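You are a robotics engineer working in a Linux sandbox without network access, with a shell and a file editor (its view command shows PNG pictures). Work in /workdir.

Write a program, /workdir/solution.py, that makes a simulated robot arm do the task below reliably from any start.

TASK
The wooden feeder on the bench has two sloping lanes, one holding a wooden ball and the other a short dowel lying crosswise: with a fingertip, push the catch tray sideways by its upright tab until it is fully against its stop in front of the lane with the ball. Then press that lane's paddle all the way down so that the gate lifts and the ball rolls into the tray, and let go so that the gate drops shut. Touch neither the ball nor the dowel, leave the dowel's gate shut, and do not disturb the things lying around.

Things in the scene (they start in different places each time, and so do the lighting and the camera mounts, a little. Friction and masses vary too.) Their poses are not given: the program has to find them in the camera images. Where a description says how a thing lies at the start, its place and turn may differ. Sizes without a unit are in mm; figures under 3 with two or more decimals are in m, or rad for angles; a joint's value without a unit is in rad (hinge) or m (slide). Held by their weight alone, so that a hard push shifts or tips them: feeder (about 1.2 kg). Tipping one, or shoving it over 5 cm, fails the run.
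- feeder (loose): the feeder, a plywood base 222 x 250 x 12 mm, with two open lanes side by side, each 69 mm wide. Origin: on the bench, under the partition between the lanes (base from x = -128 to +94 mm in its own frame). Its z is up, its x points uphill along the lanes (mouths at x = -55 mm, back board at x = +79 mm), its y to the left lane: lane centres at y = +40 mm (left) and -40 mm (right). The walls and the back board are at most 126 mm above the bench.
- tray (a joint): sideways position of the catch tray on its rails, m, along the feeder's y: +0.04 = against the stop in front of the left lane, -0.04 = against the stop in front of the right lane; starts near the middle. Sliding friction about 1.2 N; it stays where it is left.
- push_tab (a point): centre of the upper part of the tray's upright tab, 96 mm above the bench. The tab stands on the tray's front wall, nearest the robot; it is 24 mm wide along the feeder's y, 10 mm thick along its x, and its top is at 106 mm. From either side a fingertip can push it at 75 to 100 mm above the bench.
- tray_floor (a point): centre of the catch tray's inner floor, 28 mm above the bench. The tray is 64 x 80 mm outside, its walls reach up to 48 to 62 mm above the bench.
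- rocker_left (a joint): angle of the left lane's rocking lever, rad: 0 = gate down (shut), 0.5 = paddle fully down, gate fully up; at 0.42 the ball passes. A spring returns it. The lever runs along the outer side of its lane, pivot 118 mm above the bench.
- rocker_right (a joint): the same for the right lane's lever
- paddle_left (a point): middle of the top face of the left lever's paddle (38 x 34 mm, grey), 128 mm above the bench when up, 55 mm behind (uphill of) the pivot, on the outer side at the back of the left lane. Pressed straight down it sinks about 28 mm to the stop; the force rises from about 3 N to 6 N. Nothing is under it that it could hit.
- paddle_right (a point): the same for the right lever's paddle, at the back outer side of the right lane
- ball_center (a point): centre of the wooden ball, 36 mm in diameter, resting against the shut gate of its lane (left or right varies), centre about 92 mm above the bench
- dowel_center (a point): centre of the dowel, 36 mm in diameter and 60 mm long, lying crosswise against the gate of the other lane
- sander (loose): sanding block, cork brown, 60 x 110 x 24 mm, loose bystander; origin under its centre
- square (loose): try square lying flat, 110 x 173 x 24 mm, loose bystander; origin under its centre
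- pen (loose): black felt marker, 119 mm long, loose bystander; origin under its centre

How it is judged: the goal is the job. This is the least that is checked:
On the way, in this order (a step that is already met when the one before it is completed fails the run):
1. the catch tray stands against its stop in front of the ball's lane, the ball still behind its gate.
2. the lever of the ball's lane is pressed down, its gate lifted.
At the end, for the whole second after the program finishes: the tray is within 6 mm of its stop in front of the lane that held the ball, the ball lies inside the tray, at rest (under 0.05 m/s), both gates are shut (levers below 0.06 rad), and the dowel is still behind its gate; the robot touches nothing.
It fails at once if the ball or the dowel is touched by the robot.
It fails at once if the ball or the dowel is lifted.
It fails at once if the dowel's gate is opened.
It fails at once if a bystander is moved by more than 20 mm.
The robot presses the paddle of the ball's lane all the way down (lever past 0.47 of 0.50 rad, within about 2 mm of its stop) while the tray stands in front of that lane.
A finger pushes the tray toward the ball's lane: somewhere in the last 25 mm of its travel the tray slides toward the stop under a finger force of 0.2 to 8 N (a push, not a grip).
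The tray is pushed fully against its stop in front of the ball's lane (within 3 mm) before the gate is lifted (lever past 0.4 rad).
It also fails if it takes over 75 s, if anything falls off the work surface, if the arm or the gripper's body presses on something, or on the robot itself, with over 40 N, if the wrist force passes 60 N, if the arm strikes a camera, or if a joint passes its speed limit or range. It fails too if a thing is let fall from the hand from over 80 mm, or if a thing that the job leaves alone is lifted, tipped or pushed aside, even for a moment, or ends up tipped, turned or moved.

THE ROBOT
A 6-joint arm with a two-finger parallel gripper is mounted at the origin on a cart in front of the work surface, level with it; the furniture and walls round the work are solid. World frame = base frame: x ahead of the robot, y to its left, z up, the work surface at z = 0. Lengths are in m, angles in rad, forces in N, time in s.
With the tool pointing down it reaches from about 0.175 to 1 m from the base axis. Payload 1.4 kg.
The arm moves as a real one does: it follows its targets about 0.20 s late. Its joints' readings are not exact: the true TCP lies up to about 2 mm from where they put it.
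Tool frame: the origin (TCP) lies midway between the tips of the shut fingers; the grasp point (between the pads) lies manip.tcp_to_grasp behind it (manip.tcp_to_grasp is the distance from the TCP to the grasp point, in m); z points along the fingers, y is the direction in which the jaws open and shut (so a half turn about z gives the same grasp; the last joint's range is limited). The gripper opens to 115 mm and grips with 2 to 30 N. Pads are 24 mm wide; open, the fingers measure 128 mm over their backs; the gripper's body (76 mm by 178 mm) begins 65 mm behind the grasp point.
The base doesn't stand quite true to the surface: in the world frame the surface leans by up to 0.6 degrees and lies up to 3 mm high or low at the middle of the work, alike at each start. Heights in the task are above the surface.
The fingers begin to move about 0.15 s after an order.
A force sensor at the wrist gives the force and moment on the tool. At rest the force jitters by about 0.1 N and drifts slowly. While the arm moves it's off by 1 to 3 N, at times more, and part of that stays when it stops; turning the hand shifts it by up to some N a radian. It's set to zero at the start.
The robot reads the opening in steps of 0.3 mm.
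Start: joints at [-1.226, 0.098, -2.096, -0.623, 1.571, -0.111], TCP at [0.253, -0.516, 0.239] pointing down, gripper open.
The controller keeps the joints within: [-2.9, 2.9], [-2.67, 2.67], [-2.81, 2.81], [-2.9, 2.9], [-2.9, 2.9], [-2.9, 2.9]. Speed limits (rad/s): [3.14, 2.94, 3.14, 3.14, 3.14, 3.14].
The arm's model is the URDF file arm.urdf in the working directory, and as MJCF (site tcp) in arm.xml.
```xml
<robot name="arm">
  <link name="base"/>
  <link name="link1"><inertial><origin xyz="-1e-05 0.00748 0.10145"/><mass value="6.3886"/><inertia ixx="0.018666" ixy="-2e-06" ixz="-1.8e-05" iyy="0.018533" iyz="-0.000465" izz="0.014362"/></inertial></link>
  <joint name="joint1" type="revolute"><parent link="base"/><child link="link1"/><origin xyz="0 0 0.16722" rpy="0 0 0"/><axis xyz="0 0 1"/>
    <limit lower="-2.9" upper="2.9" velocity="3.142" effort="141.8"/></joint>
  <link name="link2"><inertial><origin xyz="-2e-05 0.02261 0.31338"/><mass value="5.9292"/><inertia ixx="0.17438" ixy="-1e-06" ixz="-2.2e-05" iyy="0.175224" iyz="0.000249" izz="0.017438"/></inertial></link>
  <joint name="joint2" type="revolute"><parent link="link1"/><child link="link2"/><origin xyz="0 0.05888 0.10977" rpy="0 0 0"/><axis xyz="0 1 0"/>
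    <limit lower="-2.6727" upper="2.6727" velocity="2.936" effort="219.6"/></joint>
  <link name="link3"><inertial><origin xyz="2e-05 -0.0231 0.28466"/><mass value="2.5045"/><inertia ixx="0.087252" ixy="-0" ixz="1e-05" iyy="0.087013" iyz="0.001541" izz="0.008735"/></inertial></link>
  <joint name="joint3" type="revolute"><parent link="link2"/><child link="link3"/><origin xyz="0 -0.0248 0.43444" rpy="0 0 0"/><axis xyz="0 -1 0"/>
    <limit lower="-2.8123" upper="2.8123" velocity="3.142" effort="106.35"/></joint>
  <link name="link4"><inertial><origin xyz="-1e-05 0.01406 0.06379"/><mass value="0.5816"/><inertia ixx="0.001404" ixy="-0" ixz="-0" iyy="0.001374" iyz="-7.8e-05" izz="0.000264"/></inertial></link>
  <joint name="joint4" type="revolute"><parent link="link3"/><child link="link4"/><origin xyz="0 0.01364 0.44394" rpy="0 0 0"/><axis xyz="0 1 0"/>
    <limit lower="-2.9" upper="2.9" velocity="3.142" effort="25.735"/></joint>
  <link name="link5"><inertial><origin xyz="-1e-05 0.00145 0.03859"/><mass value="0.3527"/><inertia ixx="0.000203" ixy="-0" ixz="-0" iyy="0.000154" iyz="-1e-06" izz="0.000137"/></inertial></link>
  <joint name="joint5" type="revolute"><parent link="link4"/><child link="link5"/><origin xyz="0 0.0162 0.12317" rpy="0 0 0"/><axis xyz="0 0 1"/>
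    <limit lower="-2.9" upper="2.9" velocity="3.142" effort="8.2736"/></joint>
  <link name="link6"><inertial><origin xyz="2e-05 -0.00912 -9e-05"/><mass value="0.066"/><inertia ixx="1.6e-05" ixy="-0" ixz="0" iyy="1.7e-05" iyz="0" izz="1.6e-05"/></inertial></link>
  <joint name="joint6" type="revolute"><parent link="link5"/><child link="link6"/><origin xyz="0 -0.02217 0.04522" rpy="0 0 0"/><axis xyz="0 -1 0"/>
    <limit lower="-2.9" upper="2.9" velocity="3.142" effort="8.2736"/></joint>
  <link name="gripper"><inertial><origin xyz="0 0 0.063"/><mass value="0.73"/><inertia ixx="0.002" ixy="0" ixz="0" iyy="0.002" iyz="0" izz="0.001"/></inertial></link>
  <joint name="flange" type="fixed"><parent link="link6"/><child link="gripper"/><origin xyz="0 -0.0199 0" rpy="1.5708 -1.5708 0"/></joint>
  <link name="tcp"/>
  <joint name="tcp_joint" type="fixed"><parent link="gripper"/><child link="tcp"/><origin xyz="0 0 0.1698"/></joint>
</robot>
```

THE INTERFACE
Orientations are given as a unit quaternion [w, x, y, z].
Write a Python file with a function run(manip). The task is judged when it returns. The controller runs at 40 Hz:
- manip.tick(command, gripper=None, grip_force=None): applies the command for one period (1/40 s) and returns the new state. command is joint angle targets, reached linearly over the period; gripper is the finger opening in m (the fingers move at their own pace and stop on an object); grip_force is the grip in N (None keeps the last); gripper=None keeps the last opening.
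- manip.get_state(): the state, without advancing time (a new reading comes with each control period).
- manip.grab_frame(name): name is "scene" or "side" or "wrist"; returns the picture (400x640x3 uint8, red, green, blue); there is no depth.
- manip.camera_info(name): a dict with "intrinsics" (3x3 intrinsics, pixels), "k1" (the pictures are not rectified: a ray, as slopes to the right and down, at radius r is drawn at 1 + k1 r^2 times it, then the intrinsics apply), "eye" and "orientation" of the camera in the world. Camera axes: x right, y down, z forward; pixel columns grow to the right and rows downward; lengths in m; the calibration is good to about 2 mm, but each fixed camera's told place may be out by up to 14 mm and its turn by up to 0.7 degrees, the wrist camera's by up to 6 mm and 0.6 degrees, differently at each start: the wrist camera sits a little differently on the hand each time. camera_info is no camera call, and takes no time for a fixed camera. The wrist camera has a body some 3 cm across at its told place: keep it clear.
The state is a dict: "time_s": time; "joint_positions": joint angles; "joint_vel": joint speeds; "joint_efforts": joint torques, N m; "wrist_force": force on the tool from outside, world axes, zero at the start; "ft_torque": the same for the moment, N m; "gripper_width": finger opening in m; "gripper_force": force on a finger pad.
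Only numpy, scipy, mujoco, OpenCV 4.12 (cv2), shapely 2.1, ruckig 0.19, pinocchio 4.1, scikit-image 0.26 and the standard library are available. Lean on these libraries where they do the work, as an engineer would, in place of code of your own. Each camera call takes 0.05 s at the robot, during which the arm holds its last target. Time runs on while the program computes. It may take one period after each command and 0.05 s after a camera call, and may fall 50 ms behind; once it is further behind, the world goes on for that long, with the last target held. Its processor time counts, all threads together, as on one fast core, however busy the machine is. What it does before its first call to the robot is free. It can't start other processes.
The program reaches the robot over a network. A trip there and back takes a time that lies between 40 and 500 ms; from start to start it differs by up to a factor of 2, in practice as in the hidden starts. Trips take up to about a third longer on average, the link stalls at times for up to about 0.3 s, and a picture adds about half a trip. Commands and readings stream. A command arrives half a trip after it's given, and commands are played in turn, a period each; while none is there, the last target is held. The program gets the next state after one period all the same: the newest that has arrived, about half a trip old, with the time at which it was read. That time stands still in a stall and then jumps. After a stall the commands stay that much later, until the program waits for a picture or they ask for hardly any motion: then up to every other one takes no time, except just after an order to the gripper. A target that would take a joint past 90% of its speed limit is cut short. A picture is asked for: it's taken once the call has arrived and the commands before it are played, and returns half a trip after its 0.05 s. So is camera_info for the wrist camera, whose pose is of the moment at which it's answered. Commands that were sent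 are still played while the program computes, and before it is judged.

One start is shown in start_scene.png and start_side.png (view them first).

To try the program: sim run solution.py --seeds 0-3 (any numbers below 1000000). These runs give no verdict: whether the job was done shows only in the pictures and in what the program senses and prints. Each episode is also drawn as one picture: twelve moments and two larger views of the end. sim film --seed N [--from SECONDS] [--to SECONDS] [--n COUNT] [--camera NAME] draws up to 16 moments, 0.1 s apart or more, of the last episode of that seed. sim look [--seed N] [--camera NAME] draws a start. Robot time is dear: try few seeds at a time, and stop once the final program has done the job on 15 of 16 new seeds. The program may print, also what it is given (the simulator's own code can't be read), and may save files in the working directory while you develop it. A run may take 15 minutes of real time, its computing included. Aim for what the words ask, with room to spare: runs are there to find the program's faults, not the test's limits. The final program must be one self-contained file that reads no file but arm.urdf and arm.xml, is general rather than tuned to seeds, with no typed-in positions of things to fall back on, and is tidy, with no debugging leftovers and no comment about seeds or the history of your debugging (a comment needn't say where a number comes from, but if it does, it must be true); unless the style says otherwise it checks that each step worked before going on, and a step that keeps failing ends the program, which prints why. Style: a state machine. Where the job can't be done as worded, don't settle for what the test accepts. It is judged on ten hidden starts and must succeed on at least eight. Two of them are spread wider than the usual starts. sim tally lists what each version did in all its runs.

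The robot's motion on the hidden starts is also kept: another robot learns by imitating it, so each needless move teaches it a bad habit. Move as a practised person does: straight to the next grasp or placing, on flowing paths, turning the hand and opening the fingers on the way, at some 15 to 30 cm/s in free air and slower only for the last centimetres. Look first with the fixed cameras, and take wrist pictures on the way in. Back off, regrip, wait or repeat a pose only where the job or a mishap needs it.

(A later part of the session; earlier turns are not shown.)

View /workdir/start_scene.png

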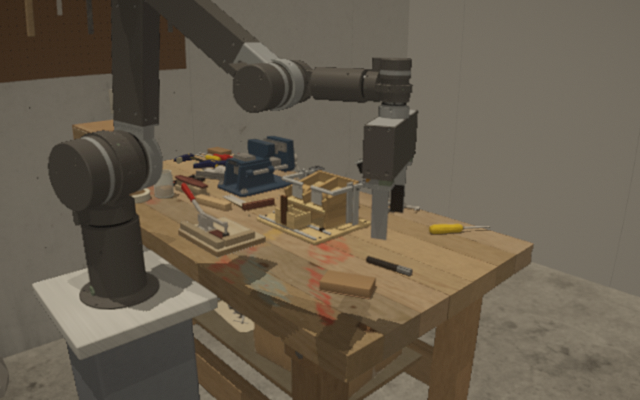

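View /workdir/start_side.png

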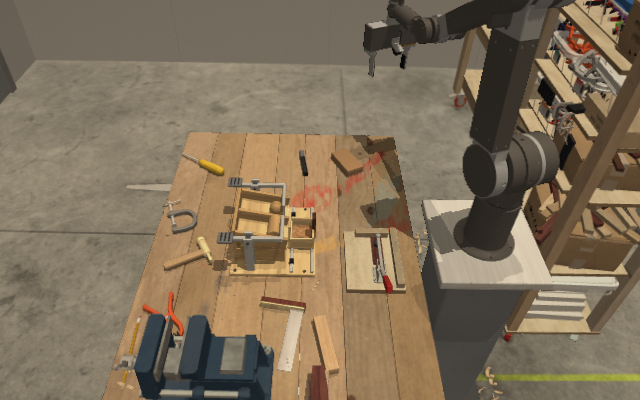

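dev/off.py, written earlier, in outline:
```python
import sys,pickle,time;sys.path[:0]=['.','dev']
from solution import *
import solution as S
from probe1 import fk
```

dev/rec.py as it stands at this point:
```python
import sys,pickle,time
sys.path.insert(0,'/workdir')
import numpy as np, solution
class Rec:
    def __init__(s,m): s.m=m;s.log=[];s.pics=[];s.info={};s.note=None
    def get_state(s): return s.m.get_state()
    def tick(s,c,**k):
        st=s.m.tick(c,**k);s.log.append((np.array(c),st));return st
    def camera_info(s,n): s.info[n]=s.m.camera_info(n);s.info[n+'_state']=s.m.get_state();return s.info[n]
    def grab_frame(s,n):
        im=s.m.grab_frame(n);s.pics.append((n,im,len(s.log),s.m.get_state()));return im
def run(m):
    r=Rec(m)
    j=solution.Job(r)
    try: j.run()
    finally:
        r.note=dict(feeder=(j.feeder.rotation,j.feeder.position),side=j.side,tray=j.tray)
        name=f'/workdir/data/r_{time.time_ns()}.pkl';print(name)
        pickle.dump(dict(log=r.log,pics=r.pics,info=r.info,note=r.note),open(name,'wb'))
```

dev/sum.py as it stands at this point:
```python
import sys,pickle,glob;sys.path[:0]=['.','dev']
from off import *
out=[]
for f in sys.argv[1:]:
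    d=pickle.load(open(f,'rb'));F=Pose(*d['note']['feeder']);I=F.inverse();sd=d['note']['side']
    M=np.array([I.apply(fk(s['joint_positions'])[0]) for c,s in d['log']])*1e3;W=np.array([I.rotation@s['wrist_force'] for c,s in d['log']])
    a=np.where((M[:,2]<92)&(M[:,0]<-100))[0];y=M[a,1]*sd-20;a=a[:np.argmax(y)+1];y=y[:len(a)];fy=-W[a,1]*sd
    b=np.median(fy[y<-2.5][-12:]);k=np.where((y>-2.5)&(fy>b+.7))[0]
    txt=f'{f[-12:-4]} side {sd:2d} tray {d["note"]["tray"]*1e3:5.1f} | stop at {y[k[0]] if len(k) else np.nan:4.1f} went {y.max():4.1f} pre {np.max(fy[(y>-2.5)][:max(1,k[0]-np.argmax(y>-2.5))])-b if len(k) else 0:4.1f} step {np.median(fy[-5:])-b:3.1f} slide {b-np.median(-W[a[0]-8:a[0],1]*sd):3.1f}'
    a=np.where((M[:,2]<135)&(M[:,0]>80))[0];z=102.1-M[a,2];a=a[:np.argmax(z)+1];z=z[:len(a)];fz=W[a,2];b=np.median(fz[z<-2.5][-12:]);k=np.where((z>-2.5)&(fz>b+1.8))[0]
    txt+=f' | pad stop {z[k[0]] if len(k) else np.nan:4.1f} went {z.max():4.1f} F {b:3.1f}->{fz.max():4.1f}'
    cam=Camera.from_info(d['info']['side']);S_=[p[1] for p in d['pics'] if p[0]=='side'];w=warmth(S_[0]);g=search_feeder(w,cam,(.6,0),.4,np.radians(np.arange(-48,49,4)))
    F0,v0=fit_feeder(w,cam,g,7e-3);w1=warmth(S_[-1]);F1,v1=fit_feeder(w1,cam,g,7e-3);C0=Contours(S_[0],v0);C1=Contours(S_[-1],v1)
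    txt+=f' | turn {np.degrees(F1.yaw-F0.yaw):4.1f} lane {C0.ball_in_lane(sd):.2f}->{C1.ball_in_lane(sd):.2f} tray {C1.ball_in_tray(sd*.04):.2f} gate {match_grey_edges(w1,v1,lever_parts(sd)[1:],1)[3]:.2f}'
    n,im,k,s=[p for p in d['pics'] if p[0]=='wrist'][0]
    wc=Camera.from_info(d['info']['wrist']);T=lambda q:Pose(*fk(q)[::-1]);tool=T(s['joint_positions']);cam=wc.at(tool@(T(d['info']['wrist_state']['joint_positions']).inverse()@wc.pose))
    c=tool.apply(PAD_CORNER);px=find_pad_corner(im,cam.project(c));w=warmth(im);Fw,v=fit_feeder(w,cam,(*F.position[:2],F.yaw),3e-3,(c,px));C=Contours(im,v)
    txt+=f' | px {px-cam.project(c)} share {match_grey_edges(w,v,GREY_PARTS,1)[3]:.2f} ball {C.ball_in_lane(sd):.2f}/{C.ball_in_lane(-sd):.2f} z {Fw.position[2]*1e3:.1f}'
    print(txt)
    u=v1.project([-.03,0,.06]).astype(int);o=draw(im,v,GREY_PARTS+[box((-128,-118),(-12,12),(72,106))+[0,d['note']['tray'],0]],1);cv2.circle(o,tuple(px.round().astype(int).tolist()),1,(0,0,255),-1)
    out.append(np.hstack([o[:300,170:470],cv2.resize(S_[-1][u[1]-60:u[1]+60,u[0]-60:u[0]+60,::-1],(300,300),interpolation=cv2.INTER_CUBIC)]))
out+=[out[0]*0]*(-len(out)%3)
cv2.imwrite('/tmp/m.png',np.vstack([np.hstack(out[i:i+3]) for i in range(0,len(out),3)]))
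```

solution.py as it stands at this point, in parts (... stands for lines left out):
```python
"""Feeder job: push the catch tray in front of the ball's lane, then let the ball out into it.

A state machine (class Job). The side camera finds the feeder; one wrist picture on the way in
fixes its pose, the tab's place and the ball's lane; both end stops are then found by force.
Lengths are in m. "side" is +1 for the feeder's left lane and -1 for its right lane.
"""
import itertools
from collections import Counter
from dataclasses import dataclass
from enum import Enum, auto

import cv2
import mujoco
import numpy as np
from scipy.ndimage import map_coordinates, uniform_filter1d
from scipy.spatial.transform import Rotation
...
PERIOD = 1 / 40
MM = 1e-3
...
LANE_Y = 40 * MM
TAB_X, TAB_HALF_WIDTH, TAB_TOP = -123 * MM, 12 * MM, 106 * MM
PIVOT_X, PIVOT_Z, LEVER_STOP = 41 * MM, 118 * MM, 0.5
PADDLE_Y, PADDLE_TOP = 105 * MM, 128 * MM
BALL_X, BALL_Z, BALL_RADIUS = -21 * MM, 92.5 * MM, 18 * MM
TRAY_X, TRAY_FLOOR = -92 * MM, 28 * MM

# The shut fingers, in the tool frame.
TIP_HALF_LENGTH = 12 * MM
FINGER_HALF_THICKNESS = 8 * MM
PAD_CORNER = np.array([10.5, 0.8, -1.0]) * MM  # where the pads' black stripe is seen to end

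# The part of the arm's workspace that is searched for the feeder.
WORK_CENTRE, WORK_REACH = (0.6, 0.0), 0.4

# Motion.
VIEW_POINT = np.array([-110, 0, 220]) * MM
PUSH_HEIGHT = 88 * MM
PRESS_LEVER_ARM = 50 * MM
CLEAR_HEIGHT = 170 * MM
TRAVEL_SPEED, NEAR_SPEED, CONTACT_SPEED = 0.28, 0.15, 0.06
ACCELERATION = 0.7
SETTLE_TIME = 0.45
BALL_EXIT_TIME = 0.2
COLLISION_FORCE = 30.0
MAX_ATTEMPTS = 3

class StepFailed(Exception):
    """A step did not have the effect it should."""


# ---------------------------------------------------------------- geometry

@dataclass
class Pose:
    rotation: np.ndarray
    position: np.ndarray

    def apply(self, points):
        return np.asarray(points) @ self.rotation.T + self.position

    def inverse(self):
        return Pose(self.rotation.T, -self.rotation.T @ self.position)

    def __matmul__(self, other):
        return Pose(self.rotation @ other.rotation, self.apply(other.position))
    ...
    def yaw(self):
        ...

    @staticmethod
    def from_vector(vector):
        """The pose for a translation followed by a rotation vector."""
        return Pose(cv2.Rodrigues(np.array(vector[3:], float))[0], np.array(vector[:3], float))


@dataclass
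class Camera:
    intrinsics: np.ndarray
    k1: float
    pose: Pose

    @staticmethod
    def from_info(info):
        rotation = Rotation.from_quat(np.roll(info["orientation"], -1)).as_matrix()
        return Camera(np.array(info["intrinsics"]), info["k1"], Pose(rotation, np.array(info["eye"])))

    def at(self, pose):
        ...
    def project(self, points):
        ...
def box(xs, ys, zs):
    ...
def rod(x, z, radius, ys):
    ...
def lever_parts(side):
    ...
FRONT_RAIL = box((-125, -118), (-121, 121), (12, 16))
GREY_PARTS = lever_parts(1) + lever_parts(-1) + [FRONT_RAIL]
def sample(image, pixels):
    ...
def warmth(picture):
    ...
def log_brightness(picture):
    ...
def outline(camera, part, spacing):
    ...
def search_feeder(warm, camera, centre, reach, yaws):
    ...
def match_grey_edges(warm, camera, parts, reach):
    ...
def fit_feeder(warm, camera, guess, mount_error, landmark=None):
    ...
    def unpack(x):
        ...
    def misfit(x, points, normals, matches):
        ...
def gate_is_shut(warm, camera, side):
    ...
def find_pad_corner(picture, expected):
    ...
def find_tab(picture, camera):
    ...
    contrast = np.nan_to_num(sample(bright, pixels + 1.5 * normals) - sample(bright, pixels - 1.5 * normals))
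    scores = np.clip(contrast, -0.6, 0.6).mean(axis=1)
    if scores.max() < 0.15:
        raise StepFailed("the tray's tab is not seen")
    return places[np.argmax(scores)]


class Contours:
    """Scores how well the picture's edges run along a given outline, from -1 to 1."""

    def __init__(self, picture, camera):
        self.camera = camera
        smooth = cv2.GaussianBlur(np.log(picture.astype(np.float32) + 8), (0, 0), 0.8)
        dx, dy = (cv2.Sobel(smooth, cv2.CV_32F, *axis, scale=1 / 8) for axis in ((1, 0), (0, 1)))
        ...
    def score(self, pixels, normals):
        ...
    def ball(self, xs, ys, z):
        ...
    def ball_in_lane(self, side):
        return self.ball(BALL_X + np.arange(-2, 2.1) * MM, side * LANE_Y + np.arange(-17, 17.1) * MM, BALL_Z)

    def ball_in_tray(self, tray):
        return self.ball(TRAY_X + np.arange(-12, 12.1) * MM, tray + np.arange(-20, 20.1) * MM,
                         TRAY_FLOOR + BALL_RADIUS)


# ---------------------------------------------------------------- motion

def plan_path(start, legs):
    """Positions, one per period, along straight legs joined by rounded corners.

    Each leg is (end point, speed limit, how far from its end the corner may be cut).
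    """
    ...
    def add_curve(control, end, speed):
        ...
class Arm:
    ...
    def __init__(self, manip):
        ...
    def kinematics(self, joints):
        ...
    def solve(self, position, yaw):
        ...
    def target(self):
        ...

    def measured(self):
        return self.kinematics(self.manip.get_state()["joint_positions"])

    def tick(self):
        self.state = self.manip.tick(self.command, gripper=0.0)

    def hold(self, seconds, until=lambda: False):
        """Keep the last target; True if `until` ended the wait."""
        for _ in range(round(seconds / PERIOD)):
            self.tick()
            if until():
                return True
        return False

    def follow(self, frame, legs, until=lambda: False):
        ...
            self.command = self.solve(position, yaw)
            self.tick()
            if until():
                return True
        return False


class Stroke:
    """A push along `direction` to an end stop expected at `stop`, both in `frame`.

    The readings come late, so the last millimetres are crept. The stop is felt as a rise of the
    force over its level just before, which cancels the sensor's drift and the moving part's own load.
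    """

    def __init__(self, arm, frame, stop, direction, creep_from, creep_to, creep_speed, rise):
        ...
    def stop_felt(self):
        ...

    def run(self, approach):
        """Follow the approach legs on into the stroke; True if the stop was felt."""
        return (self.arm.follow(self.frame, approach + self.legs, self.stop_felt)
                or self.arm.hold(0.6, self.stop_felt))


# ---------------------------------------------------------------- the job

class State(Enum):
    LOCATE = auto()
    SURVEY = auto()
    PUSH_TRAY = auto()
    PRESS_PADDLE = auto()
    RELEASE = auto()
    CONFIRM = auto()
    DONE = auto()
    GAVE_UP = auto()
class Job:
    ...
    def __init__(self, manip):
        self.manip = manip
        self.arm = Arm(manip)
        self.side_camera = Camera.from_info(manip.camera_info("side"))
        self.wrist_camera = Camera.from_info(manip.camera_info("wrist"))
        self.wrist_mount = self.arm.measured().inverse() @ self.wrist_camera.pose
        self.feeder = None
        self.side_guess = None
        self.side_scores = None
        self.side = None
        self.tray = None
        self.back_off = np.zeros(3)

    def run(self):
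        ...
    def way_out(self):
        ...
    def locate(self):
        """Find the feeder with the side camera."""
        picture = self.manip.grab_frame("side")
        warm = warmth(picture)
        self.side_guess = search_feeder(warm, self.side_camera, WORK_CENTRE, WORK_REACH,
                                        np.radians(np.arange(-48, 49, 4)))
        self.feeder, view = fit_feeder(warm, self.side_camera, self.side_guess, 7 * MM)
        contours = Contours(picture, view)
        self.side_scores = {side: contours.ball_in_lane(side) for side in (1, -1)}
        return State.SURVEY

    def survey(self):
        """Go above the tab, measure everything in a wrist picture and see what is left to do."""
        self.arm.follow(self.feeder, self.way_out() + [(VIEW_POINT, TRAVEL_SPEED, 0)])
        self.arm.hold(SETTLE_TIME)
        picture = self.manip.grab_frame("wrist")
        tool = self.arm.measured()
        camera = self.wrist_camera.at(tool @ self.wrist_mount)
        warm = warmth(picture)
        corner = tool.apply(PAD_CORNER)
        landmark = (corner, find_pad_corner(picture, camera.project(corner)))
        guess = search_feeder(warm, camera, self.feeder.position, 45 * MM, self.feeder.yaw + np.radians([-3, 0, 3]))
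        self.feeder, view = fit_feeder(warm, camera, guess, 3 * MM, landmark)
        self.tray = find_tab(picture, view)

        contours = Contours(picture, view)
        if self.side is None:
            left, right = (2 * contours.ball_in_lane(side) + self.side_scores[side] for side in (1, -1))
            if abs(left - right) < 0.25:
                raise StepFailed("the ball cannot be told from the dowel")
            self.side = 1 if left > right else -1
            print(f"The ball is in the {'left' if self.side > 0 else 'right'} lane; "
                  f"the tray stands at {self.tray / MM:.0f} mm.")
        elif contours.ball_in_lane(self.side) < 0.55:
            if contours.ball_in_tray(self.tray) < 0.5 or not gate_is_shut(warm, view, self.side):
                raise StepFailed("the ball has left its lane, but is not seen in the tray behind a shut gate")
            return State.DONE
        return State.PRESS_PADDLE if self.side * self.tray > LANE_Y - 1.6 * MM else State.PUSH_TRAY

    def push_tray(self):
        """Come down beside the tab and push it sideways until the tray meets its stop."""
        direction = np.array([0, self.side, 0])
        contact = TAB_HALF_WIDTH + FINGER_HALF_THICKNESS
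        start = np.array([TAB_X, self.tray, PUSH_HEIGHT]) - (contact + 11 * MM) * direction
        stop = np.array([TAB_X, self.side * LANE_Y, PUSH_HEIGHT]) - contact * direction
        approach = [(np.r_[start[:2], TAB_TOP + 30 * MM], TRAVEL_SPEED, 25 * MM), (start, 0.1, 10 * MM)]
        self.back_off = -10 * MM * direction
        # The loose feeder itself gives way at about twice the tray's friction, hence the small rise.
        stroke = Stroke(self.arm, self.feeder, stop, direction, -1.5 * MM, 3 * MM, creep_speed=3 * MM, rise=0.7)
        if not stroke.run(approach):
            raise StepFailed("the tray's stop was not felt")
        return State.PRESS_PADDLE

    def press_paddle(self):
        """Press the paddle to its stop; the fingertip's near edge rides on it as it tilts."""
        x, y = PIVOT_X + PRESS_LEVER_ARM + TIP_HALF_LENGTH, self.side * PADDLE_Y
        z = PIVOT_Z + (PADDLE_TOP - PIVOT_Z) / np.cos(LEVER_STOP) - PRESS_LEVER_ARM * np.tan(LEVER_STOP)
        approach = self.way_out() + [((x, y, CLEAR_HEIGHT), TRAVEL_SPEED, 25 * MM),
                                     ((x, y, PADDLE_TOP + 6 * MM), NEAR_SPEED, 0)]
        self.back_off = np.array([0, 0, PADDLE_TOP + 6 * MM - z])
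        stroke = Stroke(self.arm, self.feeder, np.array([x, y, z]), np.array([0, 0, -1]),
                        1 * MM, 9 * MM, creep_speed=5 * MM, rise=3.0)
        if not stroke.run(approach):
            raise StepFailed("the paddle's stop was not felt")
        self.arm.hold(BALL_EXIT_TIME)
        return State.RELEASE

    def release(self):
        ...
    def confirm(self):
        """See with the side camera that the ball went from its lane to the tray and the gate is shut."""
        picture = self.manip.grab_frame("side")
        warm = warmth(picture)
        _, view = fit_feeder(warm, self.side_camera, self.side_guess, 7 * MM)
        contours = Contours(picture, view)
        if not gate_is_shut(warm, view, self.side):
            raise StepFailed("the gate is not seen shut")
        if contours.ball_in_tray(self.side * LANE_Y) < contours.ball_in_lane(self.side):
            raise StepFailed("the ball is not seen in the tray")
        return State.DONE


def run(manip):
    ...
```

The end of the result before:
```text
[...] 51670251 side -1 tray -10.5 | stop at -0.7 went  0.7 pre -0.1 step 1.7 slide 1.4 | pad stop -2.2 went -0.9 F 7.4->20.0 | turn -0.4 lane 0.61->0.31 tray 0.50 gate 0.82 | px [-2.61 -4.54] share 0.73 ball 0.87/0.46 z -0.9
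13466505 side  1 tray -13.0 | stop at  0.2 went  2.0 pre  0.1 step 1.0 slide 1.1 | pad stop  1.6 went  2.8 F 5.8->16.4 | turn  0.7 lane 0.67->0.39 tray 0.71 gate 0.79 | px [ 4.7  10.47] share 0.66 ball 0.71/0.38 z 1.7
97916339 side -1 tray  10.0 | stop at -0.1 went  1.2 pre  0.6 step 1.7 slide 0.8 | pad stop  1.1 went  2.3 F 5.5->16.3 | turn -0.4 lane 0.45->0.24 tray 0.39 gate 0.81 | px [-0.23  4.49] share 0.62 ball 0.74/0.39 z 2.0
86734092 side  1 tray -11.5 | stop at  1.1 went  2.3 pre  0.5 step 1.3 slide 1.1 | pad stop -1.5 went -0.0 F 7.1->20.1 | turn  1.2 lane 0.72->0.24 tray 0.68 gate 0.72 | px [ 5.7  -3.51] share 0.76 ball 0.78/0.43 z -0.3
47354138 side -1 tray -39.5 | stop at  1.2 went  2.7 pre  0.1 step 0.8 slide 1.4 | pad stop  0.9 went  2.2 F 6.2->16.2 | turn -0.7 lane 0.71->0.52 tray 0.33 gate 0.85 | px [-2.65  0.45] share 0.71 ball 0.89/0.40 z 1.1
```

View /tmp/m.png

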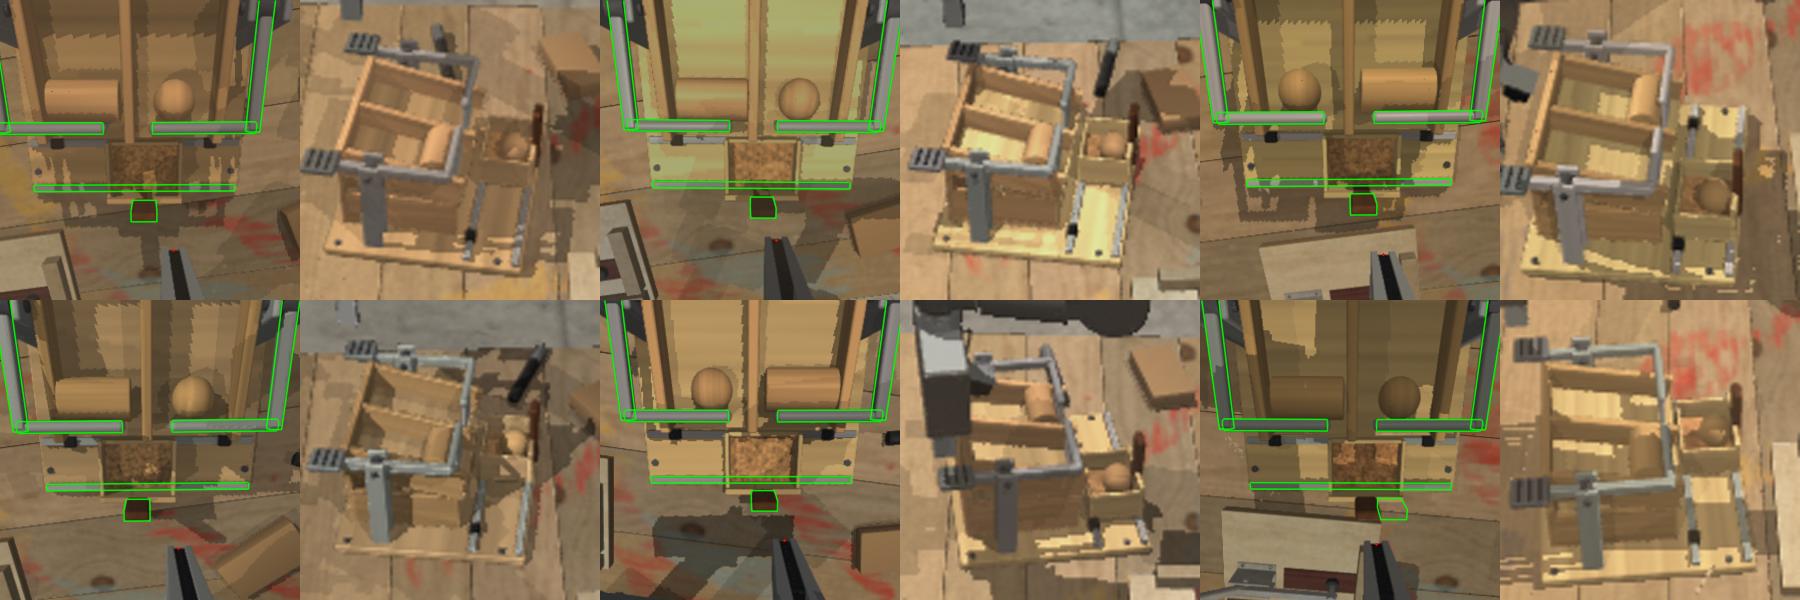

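```bash
cd /workdir; cat > dev/ballt.py <<'E'
import sys,pickle,glob;sys.path[:0]=['.','dev']
from off import *
f,o,l=pickle.load(open('data/survey.pkl','rb'));cam0=Camera.from_info(f['side'][1])
def fit(im,cam):
    w=warmth(im);return fit_feeder(w,cam,search_feeder(w,cam,(.6,0),.4,np.radians(np.arange(-16,17,4))),7e-3)[1]
L=[(im,fit(im,cam0)) for im in (cv2.imread(p)[...,::-1] for p in sorted(glob.glob('data/looks/s*.png')))]
E_=[];Wr=[]
for p in glob.glob('data/r_*')+glob.glob('data/old/r_*'):
    d=pickle.load(open(p,'rb'));im=[p[1] for p in d['pics'] if p[0]=='side'][-1];E_.append((im,fit(im,Camera.from_info(d['info']['side'])),d['note']['side']))
    n,im,k,s=[p for p in d['pics'] if p[0]=='wrist'][0];F=Pose(*d['note']['feeder'])
    wc=Camera.from_info(d['info']['wrist']);T=lambda q:Pose(*fk(q)[::-1]);cam=wc.at(T(s['joint_positions'])@(T(d['info']['wrist_state']['joint_positions']).inverse()@wc.pose))
    w=warmth(im);Wr.append((im,fit_feeder(w,cam,search_feeder(w,cam,F.position,.04,[F.yaw]),3e-3)[1],d['note']['side']))
class C2(Contours):
    def __init__(s,picture,camera,sig,eps,pw,low):
        s.camera=camera;s.pw=pw;s.low=low
        smooth=cv2.GaussianBlur(np.log(picture.astype(np.float32)+8),(0,0),sig)
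        dx,dy=(cv2.Sobel(smooth,cv2.CV_32F,*a,scale=1/8) for a in ((1,0),(0,1)))
        xx,yy,xy=(p.sum(2) for p in (dx*dx,dy*dy,dx*dy));e=xx+yy+eps**2;s.cos2,s.sin2=(xx-yy)/e,2*xy/e
    def ball(s,xs,ys,z):
        c=np.array(list(itertools.product(xs,ys,[z])));si=c.mean(0)-s.camera.pose.position;si/=np.linalg.norm(si)
        u=np.cross([1,0,0],si);u/=np.linalg.norm(u);v=np.cross(si,u);a=np.linspace(0,2*np.pi,40,endpoint=False)
        rim=BALL_RADIUS*(np.cos(a)[:,None]*u+np.sin(a)[:,None]*v);px=s.camera.project(c[:,None]+rim);n=px-px.mean(1,keepdims=True)
        ang=2*np.arctan2(n[...,1],n[...,0]);al=np.nan_to_num(sample(s.cos2,px)*np.cos(ang)+sample(s.sin2,px)*np.sin(ang))
        w=np.abs(np.sin(2*a))**s.pw*np.where(rim[:,2]<-.007,s.low,1);return (al@w/w.sum()).max()
for P in [(.8,.04,0,1),(.8,.04,2,1),(.5,.04,2,1),(.5,.02,2,1),(.5,.02,2,0),(.5,.02,4,1),(.7,.02,2,.3),(.5,.01,2,1)]:
    r=[]
    for im,v in L:
        c=C2(im,v,*P);a,b=c.ball_in_lane(1),c.ball_in_lane(-1);r.append([max(a,b),min(a,b),c.ball_in_tray(0)])
    r=np.array(r);e=np.array([(lambda c:[c.ball_in_lane(s),c.ball_in_tray(s*.04)])(C2(im,v,*P)) for im,v,s in E_]);w=np.array([(lambda c:[c.ball_in_lane(s),c.ball_in_lane(-s),c.ball_in_tray(0)])(C2(im,v,*P)) for im,v,s in Wr])
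    q=lambda x:np.percentile(x,[0,5,50,95,100])
    print(P,'\n ball',q(r[:,0]),'dowel',q(r[:,1]),'emptytray',q(r[:,2]),'ball-emptytray',q(r[:,0]-r[:,2]),'\n emptylane',e[:,0],'fulltray',e[:,1],'\n wrist',w[:,0],w[:,1],w[:,2])
E
python dev/ballt.py
```

```text
(0.8, 0.04, 0, 1) 
 ball [0.45 0.54 0.68 0.76 0.84] dowel [0.11 0.26 0.35 0.45 0.58] emptytray [0.24 0.36 0.46 0.56 0.63] ball-emptytray [-0.05  0.03  0.21  0.35  0.42] 
 emptylane [0.31 0.52 0.24 0.24 0.23 0.39 0.4  0.38] fulltray [0.5  0.33 0.39 0.67 0.49 0.71 0.49 0.43] 
 wrist [0.87 0.89 0.74 0.78 0.66 0.7  0.84 0.84] [0.46 0.4  0.39 0.43 0.39 0.38 0.4  0.45] [0.28 0.33 0.31 0.44 0.33 0.3  0.38 0.43]
(0.8, 0.04, 2, 1) 
 ball [0.38 0.43 0.57 0.71 0.78] dowel [0.15 0.2  0.29 0.38 0.48] emptytray [0.18 0.23 0.37 0.49 0.54] ball-emptytray [-0.06 -0.    0.21  0.39  0.52] 
 emptylane [0.24 0.45 0.24 0.17 0.2  0.34 0.25 0.3 ] fulltray [0.46 0.37 0.4  0.61 0.44 0.74 0.54 0.32] 
 wrist [0.85 0.87 0.71 0.7  0.57 0.66 0.79 0.82] [0.38 0.29 0.27 0.32 0.32 0.31 0.29 0.36] [0.28 0.25 0.32 0.34 0.28 0.29 0.32 0.38]
(0.5, 0.04, 2, 1) 
 ball [0.37 0.42 0.58 0.73 0.8 ] dowel [0.17 0.2  0.28 0.36 0.43] emptytray [0.17 0.24 0.35 0.46 0.51] ball-emptytray [-0.04  0.05  0.24  0.42  0.48] 
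 emptylane [0.24 0.42 0.23 0.2  0.21 0.36 0.26 0.29] fulltray [0.44 0.38 0.43 0.59 0.48 0.72 0.65 0.39] 
 wrist [0.87 0.87 0.74 0.73 0.58 0.71 0.78 0.83] [0.38 0.29 0.28 0.31 0.3  0.3  0.29 0.33] [0.3  0.26 0.32 0.34 0.28 0.31 0.31 0.38]
(0.5, 0.02, 2, 1) 
 ball [0.39 0.45 0.6  0.74 0.81] dowel [0.19 0.2  0.29 0.37 0.46] emptytray [0.17 0.28 0.37 0.51 0.55] ball-emptytray [-0.06  0.03  0.24  0.41  0.48] 
 emptylane [0.26 0.45 0.27 0.23 0.26 0.37 0.27 0.33] fulltray [0.47 0.42 0.46 0.6  0.49 0.77 0.67 0.43] 
 wrist [0.91 0.91 0.81 0.78 0.68 0.79 0.82 0.88] [0.4  0.33 0.31 0.32 0.34 0.31 0.31 0.37] [0.39 0.31 0.35 0.39 0.35 0.39 0.35 0.47]
(0.5, 0.02, 2, 0) 
 ball [0.39 0.45 0.61 0.76 0.82] dowel [0.11 0.14 0.26 0.48 0.67] emptytray [0.28 0.32 0.42 0.59 0.61] ball-emptytray [-0.18 -0.07  0.17  0.39  0.44] 
 emptylane [0.4  0.57 0.29 0.25 0.43 0.39 0.33 0.41] fulltray [0.54 0.47 0.39 0.74 0.74 0.76 0.69 0.61] 
 wrist [0.91 0.91 0.81 0.78 0.68 0.79 0.82 0.88] [0.4  0.33 0.31 0.32 0.34 0.31 0.31 0.37] [0.39 0.31 0.35 0.39 0.35 0.39 0.35 0.47]
(0.5, 0.02, 4, 1) 
 ball [0.34 0.39 0.57 0.75 0.79] dowel [0.16 0.2  0.28 0.36 0.42] emptytray [0.18 0.26 0.36 0.53 0.56] ball-emptytray [-0.07  0.    0.21  0.43  0.48] 
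 emptylane [0.25 0.42 0.28 0.21 0.24 0.38 0.22 0.31] fulltray [0.46 0.43 0.47 0.57 0.52 0.78 0.67 0.39] 
 wrist [0.9  0.9  0.8  0.76 0.63 0.78 0.8  0.88] [0.38 0.29 0.31 0.29 0.38 0.31 0.29 0.37] [0.42 0.37 0.37 0.41 0.37 0.38 0.35 0.47]
(0.7, 0.02, 2, 0.3) 
 ball [0.41 0.45 0.58 0.74 0.77] dowel [0.13 0.16 0.25 0.4  0.57] emptytray [0.22 0.29 0.4  0.54 0.57] ball-emptytray [-0.12 -0.02  0.18  0.37  0.48] 
 emptylane [0.28 0.55 0.29 0.22 0.37 0.38 0.25 0.37] fulltray [0.49 0.45 0.38 0.69 0.63 0.79 0.57 0.49] 
 wrist [0.91 0.92 0.8  0.77 0.68 0.77 0.83 0.89] [0.42 0.34 0.3  0.35 0.35 0.32 0.32 0.39] [0.38 0.31 0.36 0.4  0.35 0.38 0.36 0.47]
(0.5, 0.01, 2, 1) 
 ball [0.41 0.45 0.61 0.75 0.82] dowel [0.19 0.21 0.29 0.37 0.48] emptytray [0.19 0.3  0.39 0.52 0.57] ball-emptytray [-0.07  0.02  0.23  0.38  0.48] 
 emptylane [0.26 0.47 0.29 0.24 0.29 0.38 0.28 0.38] fulltray [0.48 0.44 0.47 0.61 0.5  0.78 0.69 0.45] 
 wrist [0.92 0.92 0.84 0.8  0.72 0.82 0.83 0.91] [0.4  0.35 0.32 0.36 0.37 0.32 0.31 0.39] [0.42 0.33 0.37 0.4  0.38 0.42 0.38 0.51]
```

```bash
cd /workdir; python - <<'E'
s=open('dev/ballt.py').read()
s=s[:s.index('for P in')].replace("return (al@w/w.sum()).max()","sc=al@w/w.sum();s.best=c[sc.argmax()];return sc.max()")
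s+='''
P=(.6,.02,2,1);out=[]
fs=glob.glob('data/r_*')+glob.glob('data/old/r_*')
for p,(im,v,s),(iw,vw,_) in zip(fs,E_,Wr):
    d=pickle.load(open(p,'rb'));i0=d['pics'][0][1];v0=fit(i0,Camera.from_info(d['info']['side']))
    cw=C2(iw,vw,*P);cw.ball_in_lane(s);b=cw.best;c0=C2(i0,v0,*P);c0.ball_in_lane(s);b0=c0.best;c=C2(im,v,*P);n=np.arange(-1.5,1.6,1.5)*MM
    t=c.ball_in_tray(s*.04);bt=c.best
    print(b*1e3,b0*1e3,'before %.2f after %.2f'%(c0.ball(b[0]+n,b[1]+n,b[2]),c.ball(b[0]+n,b[1]+n,b[2])),'tray %.2f'%t,bt*1e3)
    u=v.project([-.092,s*.04,.046]).astype(int);o=cv2.resize(im[u[1]-20:u[1]+20,u[0]-20:u[0]+20,::-1],None,fx=8,fy=8,interpolation=cv2.INTER_CUBIC)
    cv2.circle(o,tuple(((v.project(bt)-u+20.5)*8).astype(int).tolist()),2,(0,255,0),-1);out.append(o)
cv2.imwrite('/tmp/m.png',np.vstack([np.hstack(out[:4]),np.hstack(out[4:8])]))
'''
open('dev/ballt2.py','w').write(s.replace("sorted(glob.glob('data/looks/s*.png'))","[]"))
E
python dev/ballt2.py
```

View /tmp/m.png

```text
[-22.  -40.   92.5] [-21.  -37.   92.5] before 0.55 after 0.27 tray 0.46 [-97. -39.  46.]
[-22.  -40.   92.5] [-22.  -38.   92.5] before 0.67 after 0.37 tray 0.42 [-80. -20.  46.]
[-22.  -39.   92.5] [-20.  -37.   92.5] before 0.46 after 0.12 tray 0.45 [-91. -37.  46.]
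[-21.   35.   92.5] [-21.   36.   92.5] before 0.73 after 0.22 tray 0.61 [-99.  40.  46.]
[-22.  -39.   92.5] [-22.  -37.   92.5] before 0.58 after 0.12 tray 0.48 [-104.  -39.   46.]
[-22.   41.   92.5] [-21.   44.   92.5] before 0.58 after 0.22 tray 0.79 [-96.  40.  46.]
[-22.   42.   92.5] [-21.   47.   92.5] before 0.51 after 0.23 tray 0.65 [-100.   38.   46.]
[-22.  -39.   92.5] [-21.  -38.   92.5] before 0.66 after 0.25 tray 0.42 [-103.  -44.   46.]
```

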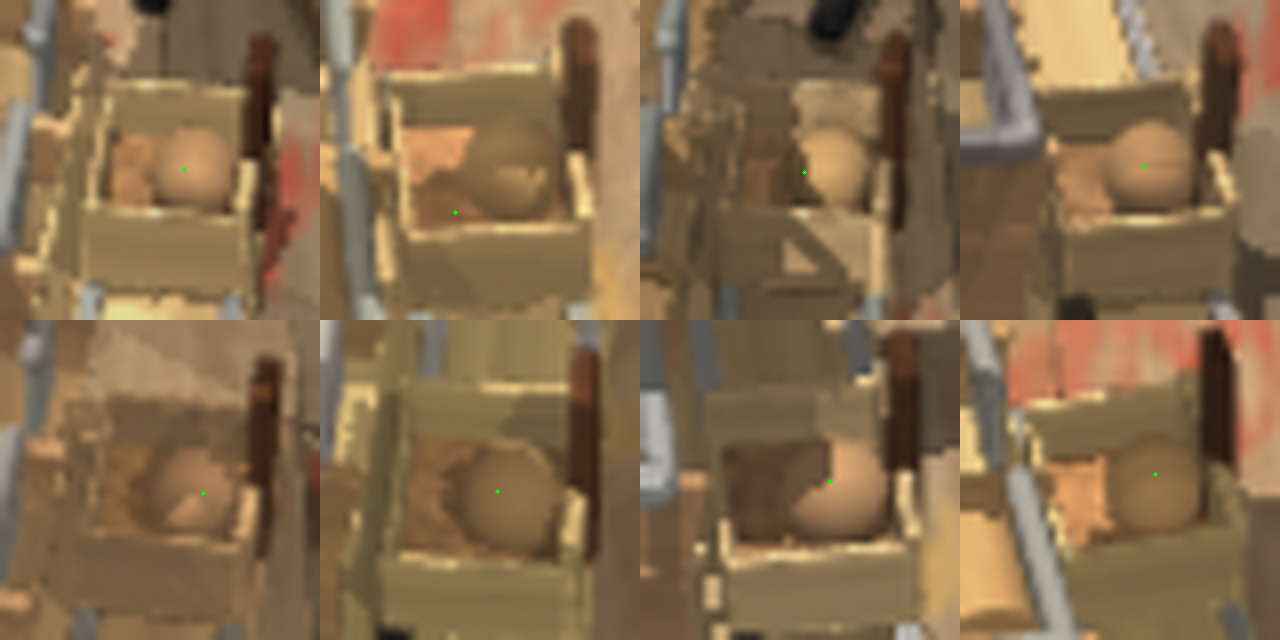

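```bash
cd /workdir; python - <<'E'
s=open('solution.py').read()
a=s.index('class Contours:');b=s.index('# ---------------------------------------------------------------- motion')
s=s[:a]+'''class BallFinder:
    """Scores how well the picture's edges run round a ball's outline: about 0 for none, 1 at best."""

    def __init__(self, picture, camera):
        self.camera = camera
        smooth = cv2.GaussianBlur(np.log(picture.astype(np.float32) + 8), (0, 0), 0.6)
        dx, dy = (cv2.Sobel(smooth, cv2.CV_32F, *axis, scale=1 / 8) for axis in ((1, 0), (0, 1)))
        xx, yy, xy = (cv2.transform(product, np.ones((1, 3))) for product in (dx * dx, dy * dy, dx * dy))
        energy = xx + yy + 0.02 ** 2
        self.cos2, self.sin2 = (xx - yy) / energy, 2 * xy / energy

    def near(self, centre, reach_x, reach_y):
        """The best score within the given mm of `centre`, and the place that has it."""
        shifts = itertools.product(range(-reach_x, reach_x + 1), range(-reach_y, reach_y + 1), [0])
        centres = centre + np.array(list(shifts)) * MM
        sight = centre - self.camera.pose.position
        across = np.cross((1, 0, 0), sight)
        axes = np.array([axis / np.linalg.norm(axis) for axis in (across, np.cross(sight, across))])
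        angles = np.linspace(0, 2 * np.pi, 40, endpoint=False)
        rim = BALL_RADIUS * np.column_stack([np.cos(angles), np.sin(angles)]) @ axes
        pixels = self.camera.project(centres[:, None] + rim)
        normals = pixels - pixels.mean(axis=1, keepdims=True)
        doubled = 2 * np.arctan2(normals[..., 1], normals[..., 0])
        agreement = sample(self.cos2, pixels) * np.cos(doubled) + sample(self.sin2, pixels) * np.sin(doubled)
        # Walls and dowel have edges along the feeder's axes only, so the rim's diagonals count most.
        scores = np.average(np.nan_to_num(agreement), axis=1, weights=np.sin(2 * angles) ** 2)
        return Sighting(scores.max(), centres[np.argmax(scores)])

    def in_lane(self, side):
        return self.near(np.array([BALL_X, side * LANE_Y, BALL_Z]), 2, 17)

    def in_tray(self, tray):
        return self.near(np.array([TRAY_X, tray, TRAY_FLOOR + BALL_RADIUS]), 12, 20)


'''+s[b:]
s=s.replace("class BallFinder:",'''@dataclass
class Sighting:
    score: float
    place: np.ndarray


class BallFinder:''')
s=s.replace('''        contours = Contours(picture, view)
        self.side_scores = {side: contours.ball_in_lane(side) for side in (1, -1)}
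''','''        if self.side is None:
            ball = BallFinder(picture, view)
            self.first_sightings = {side: ball.in_lane(side) for side in (1, -1)}
''').replace("self.side_scores = None","self.first_sightings = None")
s=s.replace('''        contours = Contours(picture, view)
        if self.side is None:
            left, right = (2 * contours.ball_in_lane(side) + self.side_scores[side] for side in (1, -1))
''','''        ball = BallFinder(picture, view)
        if self.side is None:
            left, right = (2 * ball.in_lane(side).score + self.first_sightings[side].score for side in (1, -1))
''')
s=s.replace('''        elif contours.ball_in_lane(self.side) < 0.55:
            if contours.ball_in_tray(self.tray) < 0.5 or''','''        elif ball.in_lane(self.side).score < BALL_SEEN:
            if ball.in_tray(self.tray).score < BALL_SEEN or''')
s=s.replace("        contours = Contours(picture, view)\n        if not gate","        if not gate")
s=s.replace('''        if contours.ball_in_tray(self.side * LANE_Y) < contours.ball_in_lane(self.side):
''','''        ball = BallFinder(picture, view)
        if ball.in_tray(self.side * LANE_Y).score < ball.near(self.first_sightings[self.side].place, 1, 1).score:
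''')
s=s.replace("# The part of the arm's workspace that is searched for the feeder.\nWORK_CENTRE, WORK_REACH = (0.6, 0.0), 0.4\n","# Vision.\nWORK_CENTRE, WORK_REACH = (0.6, 0.0), 0.4  # the part of the arm's workspace searched for the feeder\nBALL_SEEN = 0.55  # least score of a ball in a wrist picture\n")
a=s.index('class Stroke:');b=s.index('# ---------------------------------------------------------------- the job')
s=s[:a]+'''@dataclass(frozen=True)
class Touch:
    """How an end stop is felt for; distances count along the push from where the stop is expected."""
    feel_from: float
    creep_from: float
    creep_to: float
    creep_speed: float
    force_rise: float


# The loose feeder itself gives way at about twice the tray's friction, hence the tray's small rise.
TRAY_TOUCH = Touch(feel_from=-1.5 * MM, creep_from=-1.5 * MM, creep_to=3 * MM, creep_speed=3 * MM, force_rise=0.6)
PADDLE_TOUCH = Touch(feel_from=-5 * MM, creep_from=0, creep_to=9 * MM, creep_speed=5 * MM, force_rise=3.0)


class Stroke:
    """A push along `direction` to an end stop expected at `stop`, both in `frame`.

    The readings come late, so the last millimetres are crept. The stop is felt as a rise of the
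    force over its level just before, which cancels the sensor's drift and the moving part's own load.
    """

    def __init__(self, arm, frame, stop, direction, touch):
        self.arm, self.frame, self.touch = arm, frame, touch
        self.legs = [(stop + touch.creep_from * direction, CONTACT_SPEED, 0),
                     (stop + touch.creep_to * direction, touch.creep_speed, 0)]
        self.stop, self.direction = frame.apply(stop), frame.rotation @ direction
        self.before, self.latest = deque(maxlen=12), deque(maxlen=3)

    def stop_felt(self):
        force = self.arm.state["wrist_force"]
        if np.linalg.norm(force) > COLLISION_FORCE:
            raise StepFailed("the finger ran into something")
        resistance = -force @ self.direction
        self.latest.append(resistance)
        offset = self.arm.measured().position - self.stop
        if np.linalg.norm(offset) > 15 * MM or offset @ self.direction < self.touch.feel_from:
            self.before.append(resistance)
            return False
        return min(self.latest) > np.median(self.before) + self.touch.force_rise

    def run(self, approach):
        """Follow the approach legs on into the stroke; True if the stop was felt."""
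        return (self.arm.follow(self.frame, approach + self.legs, self.stop_felt)
                or self.arm.hold(0.6, self.stop_felt))


'''+s[b:]
s=s.replace("import Counter","import Counter, deque")
s=s.replace('''        # The loose feeder itself gives way at about twice the tray's friction, hence the small rise.
        stroke = Stroke(self.arm, self.feeder, stop, direction, -1.5 * MM, 3 * MM, creep_speed=3 * MM, rise=0.7)
        if not stroke.run(approach):''','''        if not Stroke(self.arm, self.feeder, stop, direction, TRAY_TOUCH).run(approach):''')
s=s.replace('''        stroke = Stroke(self.arm, self.feeder, np.array([x, y, z]), np.array([0, 0, -1]),
                        1 * MM, 9 * MM, creep_speed=5 * MM, rise=3.0)
        if not stroke.run(approach):''','''        if not Stroke(self.arm, self.feeder, np.array([x, y, z]), np.array([0, 0, -1]), PADDLE_TOUCH).run(approach):''')
open('solution.py','w').write(s)
s=open('dev/sum.py').read()
s=s.replace('Contours','BallFinder').replace('C0.ball_in_lane(sd)','C0.in_lane(sd).score').replace('C1.ball_in_lane(sd)','C1.near(C0.in_lane(sd).place,1,1).score').replace('C1.ball_in_tray(sd*.04)','C1.in_tray(sd*.04).score').replace('C.ball_in_lane(sd)','C.in_lane(sd).score').replace('C.ball_in_lane(-sd)','C.in_lane(-sd).score')
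open('dev/sum.py','w').write(s)
E
python dev/sum.py data/r_* | cut -d'|' -f3-
cat > dev/floor.py <<'E'
import sys,pickle,glob;sys.path[:0]=['.','dev']
from off import *
f,o,l=pickle.load(open('data/survey.pkl','rb'));cam=Camera.from_info(f['side'][1]);Y=np.radians(np.arange(-48,49,4))
for edge in (-.20,-.16,-.13):
  r=[]
  for p in sorted(glob.glob('data/looks/s*.png'))[:60]:
    im=cv2.imread(p)[...,::-1];w=warmth(im);F,v=fit_feeder(w,cam,search_feeder(w,cam,(.6,0),.4,Y),7e-3)
    m=np.zeros(w.shape,np.uint8);m[:int(v.project([0,edge,0])[1])]=1
    for b in GREY_PARTS+[box((-55,85),(-82,82),(0,112)),box((-128,94),(-125,125),(0,12))]:cv2.fillConvexPoly(m,cv2.convexHull(v.project(b).round().astype(np.int32)),0)
    w=np.where(m,np.median(w[90:110,200:300]),w).astype(np.float32)
    try:G,v=fit_feeder(w,cam,search_feeder(w,cam,(.6,0),.4,Y),7e-3);r.append([np.linalg.norm(G.position-F.position)*1e3,abs(np.degrees(G.yaw-F.yaw)),match_grey_edges(w,v,GREY_PARTS,1)[3]])
    except StepFailed as e:print(p,e)
  print(edge,np.min(r,0),np.max(r,0))
# second wrist picture of the run that re-surveyed
d=pickle.load(open(glob.glob('data/r_*47354138*')[0],'rb'));n,im,k,s=[p for p in d['pics'] if p[0]=='wrist'][1];F=Pose(*d['note']['feeder'])
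wc=Camera.from_info(d['info']['wrist']);T=lambda q:Pose(*fk(q)[::-1]);cam=wc.at(T(s['joint_positions'])@(T(d['info']['wrist_state']['joint_positions']).inverse()@wc.pose))
w=warmth(im);v=fit_feeder(w,cam,search_feeder(w,cam,F.position,.04,[F.yaw]),3e-3)[1];B=BallFinder(im,v);print(B.in_lane(-1),B.in_tray(-.04),find_tab(im,v))
E
python dev/floor.py
```

```text
 pad stop -0.3 went  0.7 F 6.6->15.5 | turn -0.4 lane 0.59->0.13 tray 0.48 gate 0.76 | px [-5.5   6.48] share 0.70 ball 0.68/0.35 z 0.8
 pad stop -2.2 went -0.9 F 7.4->20.0 | turn -0.4 lane 0.56->0.27 tray 0.46 gate 0.82 | px [-2.61 -4.54] share 0.73 ball 0.91/0.41 z -0.9
 pad stop  1.6 went  2.8 F 5.8->16.4 | turn  0.7 lane 0.59->0.30 tray 0.79 gate 0.79 | px [ 4.7  10.47] share 0.66 ball 0.79/0.31 z 1.7
 pad stop  1.1 went  2.3 F 5.5->16.3 | turn -0.4 lane 0.46->0.18 tray 0.45 gate 0.81 | px [-0.23  4.49] share 0.62 ball 0.81/0.30 z 2.0
 pad stop -1.5 went -0.0 F 7.1->20.1 | turn  1.2 lane 0.73->0.22 tray 0.61 gate 0.72 | px [ 5.7  -3.51] share 0.76 ball 0.78/0.34 z -0.3
 pad stop  0.9 went  2.2 F 6.2->16.2 | turn -0.7 lane 0.67->0.40 tray 0.42 gate 0.85 | px [-2.65  0.45] share 0.71 ball 0.91/0.34 z 1.1
-0.2 [2.36 0.   0.5 ] [38.81  0.39  0.69]
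-0.16 [1.41 0.   0.49] [38.26  0.39  0.7 ]
-0.13 [1.57 0.   0.49] [37.7   0.39  0.68]
Sighting(score=np.float64(0.2083846447536966), place=array([-0.02, -0.05,  0.09])) Sighting(score=np.float64(0.6270648273181844), place=array([-0.1 , -0.04,  0.05])) -0.0395
```

```bash
cd /workdir; cat > dev/floor2.py <<'E'
import sys,pickle,glob;sys.path[:0]=['.','dev']
from off import *
Y=np.radians(np.arange(-48,49,4))
for p in glob.glob('data/r_*')+glob.glob('data/old/r_*'):
    d=pickle.load(open(p,'rb'));cam=Camera.from_info(d['info']['side']);T=Pose(*d['note']['feeder'])
    w=warmth(d['pics'][0][1]);g=search_feeder(w,cam,(.6,0),.4,Y);F,v=fit_feeder(w,cam,g,7e-3)
    m=np.zeros(w.shape,np.uint8);m[:int(v.project([0,-.14,0])[1])]=1
    for b in GREY_PARTS+[box((-55,85),(-82,82),(0,112)),box((-128,94),(-125,125),(0,12))]:cv2.fillConvexPoly(m,cv2.convexHull(v.project(b).round().astype(np.int32)),0)
    w=np.where(m,np.median(w[90:110,200:300]),w).astype(np.float32);G,v=fit_feeder(w,cam,search_feeder(w,cam,(.6,0),.4,Y),7e-3)
    print((np.array(g[:2])-T.position[:2])*1e3,(F.position-T.position)*1e3,(G.position-T.position)*1e3,np.degrees([F.yaw-T.yaw,G.yaw-T.yaw]),np.degrees([np.arccos(F.rotation[2,2]),np.arccos(G.rotation[2,2])]))
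E
python dev/floor2.py
```

```text
[  0.8  -12.75] [  2.31 -10.39   0.77] [  2.48 -29.68   0.51] [0.37 0.26] [0.22 0.23]
[ 9.15 -4.2 ] [  6.71 -10.73  -2.12] [  7.74 -16.86  -2.26] [0.76 0.6 ] [0.34 0.24]
[-2.6  -2.06] [ -1.73 -15.81  -2.36] [ -2.37 -11.5   -2.28] [-0.48 -0.47] [0.01 0.09]
[ -1.39 -17.81] [ -1.62 -15.61   0.15] [ -1.25 -25.89   0.02] [ 0.13 -0.1 ] [0.22 0.11]
[ -4.06 -36.72] [ -3.62 -28.95  -0.77] [ -3.61 -38.59  -0.93] [-0.18 -0.1 ] [0.23 0.05]
[-14.18  -8.99] [-11.2  -16.21  -2.13] [-10.84 -19.48  -2.22] [-0.29 -0.48] [0.17 0.08]
[-7.61 17.46] [-4.08 -4.87 -1.89] [-4.49 -4.88 -1.86] [0.13 0.2 ] [0.04 0.08]
[-4.49 -3.2 ] [ -4.5  -10.47  -1.27] [ -4.15 -12.98  -1.28] [-0.02  0.04] [0.12 0.07]
```

```bash
cd /workdir; python - <<'E'
s=open('solution.py').read()
s=s.replace("self.feeder.position, 45 * MM,","self.feeder.position, 75 * MM,").replace("self.side_guess, 7 * MM)","self.side_guess, SIDE_MOUNT_ERROR)").replace("guess, 3 * MM, landmark","guess, WRIST_MOUNT_ERROR, landmark")
s=s.replace("BALL_SEEN = 0.55","SIDE_MOUNT_ERROR, WRIST_MOUNT_ERROR = 6 * MM, 3 * MM  # standard deviations of the told places\nBALL_SEEN = 0.55")
s=s.replace('''    def hold(self, seconds, until''','''    def hold(self, seconds, until''')
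open('solution.py','w').write(s)
s=open('dev/rec.py').read()
s+='''
_init=solution.Stroke.__init__;_seen=set()
def faulty(self,arm,frame,stop,direction,touch):
    if touch not in _seen:
        _seen.add(touch);stop=stop-direction*(.011 if touch is solution.TRAY_TOUCH else .022)
    _init(self,arm,frame,stop,direction,touch)
solution.Stroke.__init__=faulty
'''
open('dev/fault.py','w').write(s.replace('data/r_','data/f_'))
E
mv data/r_* data/old; sim run dev/rec.py --seeds 10-11; sim run dev/fault.py --seeds 12; python dev/sum.py data/r_*
python - <<'E'
import sys,pickle,glob;sys.path[:0]=['.','dev']
from off import *
d=pickle.load(open(sorted(glob.glob('data/r_*'))[0],'rb'));P=np.array([fk(s['joint_positions'])[0] for c,s in d['log']]);T=np.array([s['time_s'] for c,s in d['log']])
t=np.arange(0,T[-1],.2);Q=np.column_stack([np.interp(t,T,p) for p in P.T]);print((np.linalg.norm(np.diff(Q,axis=0),axis=1)/.2*100).round(1))
E
```

```text
seed 10: ran (12.75 s, 0.07 s of it while the program computed)
  peaks (forces smoothed over 0.04 s; joint_speed as a share of its limit): {'wrist_N': 19.12, 'joint_speed': 0.23}
  printed:
    The ball is in the right lane; the tray stands at -3 mm.
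    Done: the ball is in the tray and the gate is shut.
    /workdir/data/r_1799215017980690409.pkl
seed 11: ran (15.25 s, 0.07 s of it while the program computed)
  peaks (forces smoothed over 0.04 s; joint_speed as a share of its limit): {'wrist_N': 15.65, 'joint_speed': 0.24}
  printed:
    The ball is in the left lane; the tray stands at 6 mm.
    PUSH_TRAY failed (1 of 3): the tray's stop was not felt
    Done: the ball is in the tray and the gate is shut.
    /workdir/data/r_1799215019725292339.pkl
seed 10 drawn, picture: /workdir/pics/film_13_10.png
seed 11 drawn, picture: /workdir/pics/film_13_11.png
2 run
seed 12: ran (25.91 s, 0.05 s of it while the program computed)
  peaks (forces smoothed over 0.04 s; joint_speed as a share of its limit): {'wrist_N': 16.12, 'joint_speed': 0.24}
  printed:
    The ball is in the left lane; the tray stands at -2 mm.
    PUSH_TRAY failed (1 of 3): the tray's stop was not felt
    CONFIRM failed (1 of 3): the ball is not seen in the tray
    Done: the ball is in the tray and the gate is shut.
    /workdir/data/f_1799215046032920010.pkl
seed 12 drawn, picture: /workdir/pics/film_14_12.png
1 run
80690409 side -1 tray  -3.0 | stop at  0.1 went  2.0 pre  0.0 step 1.4 slide 1.7 | pad stop -2.4 went -1.0 F 6.6->18.2 | turn -0.1 lane 0.59->0.17 tray 0.43 gate 0.76 | px [-6.89  5.48] share 0.68 ball 0.90/0.32 z -0.5
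25292339 side  1 tray  40.0 | stop at  nan went  2.4 pre  0.0 step 0.5 slide 1.4 | pad stop -1.0 went  0.1 F 6.7->15.1 | turn  0.8 lane 0.41->0.18 tray 0.45 gate 0.70 | px [3.81 8.47] share 0.50 ball 0.89/0.35 z -0.4
[ 0.   0.   0.   0.   1.1  5.6 10.  23.9 27.4 27.9 27.9 27.9 27.9 27.9 24.6 13.7  2.6  0.7  0.4  0.1  1.5 12.2 21.8 18.9  9.5  4.3  2.9  5.6  6.
  4.4  1.1  0.4  0.2  0.4  0.4  0.6  4.5 12.6 15.8 15.6 23.  27.2 27.2 19.8 11.3 10.4  5.5  5.7  2.9  0.4  0.3  0.2  0.5  5.8]
```

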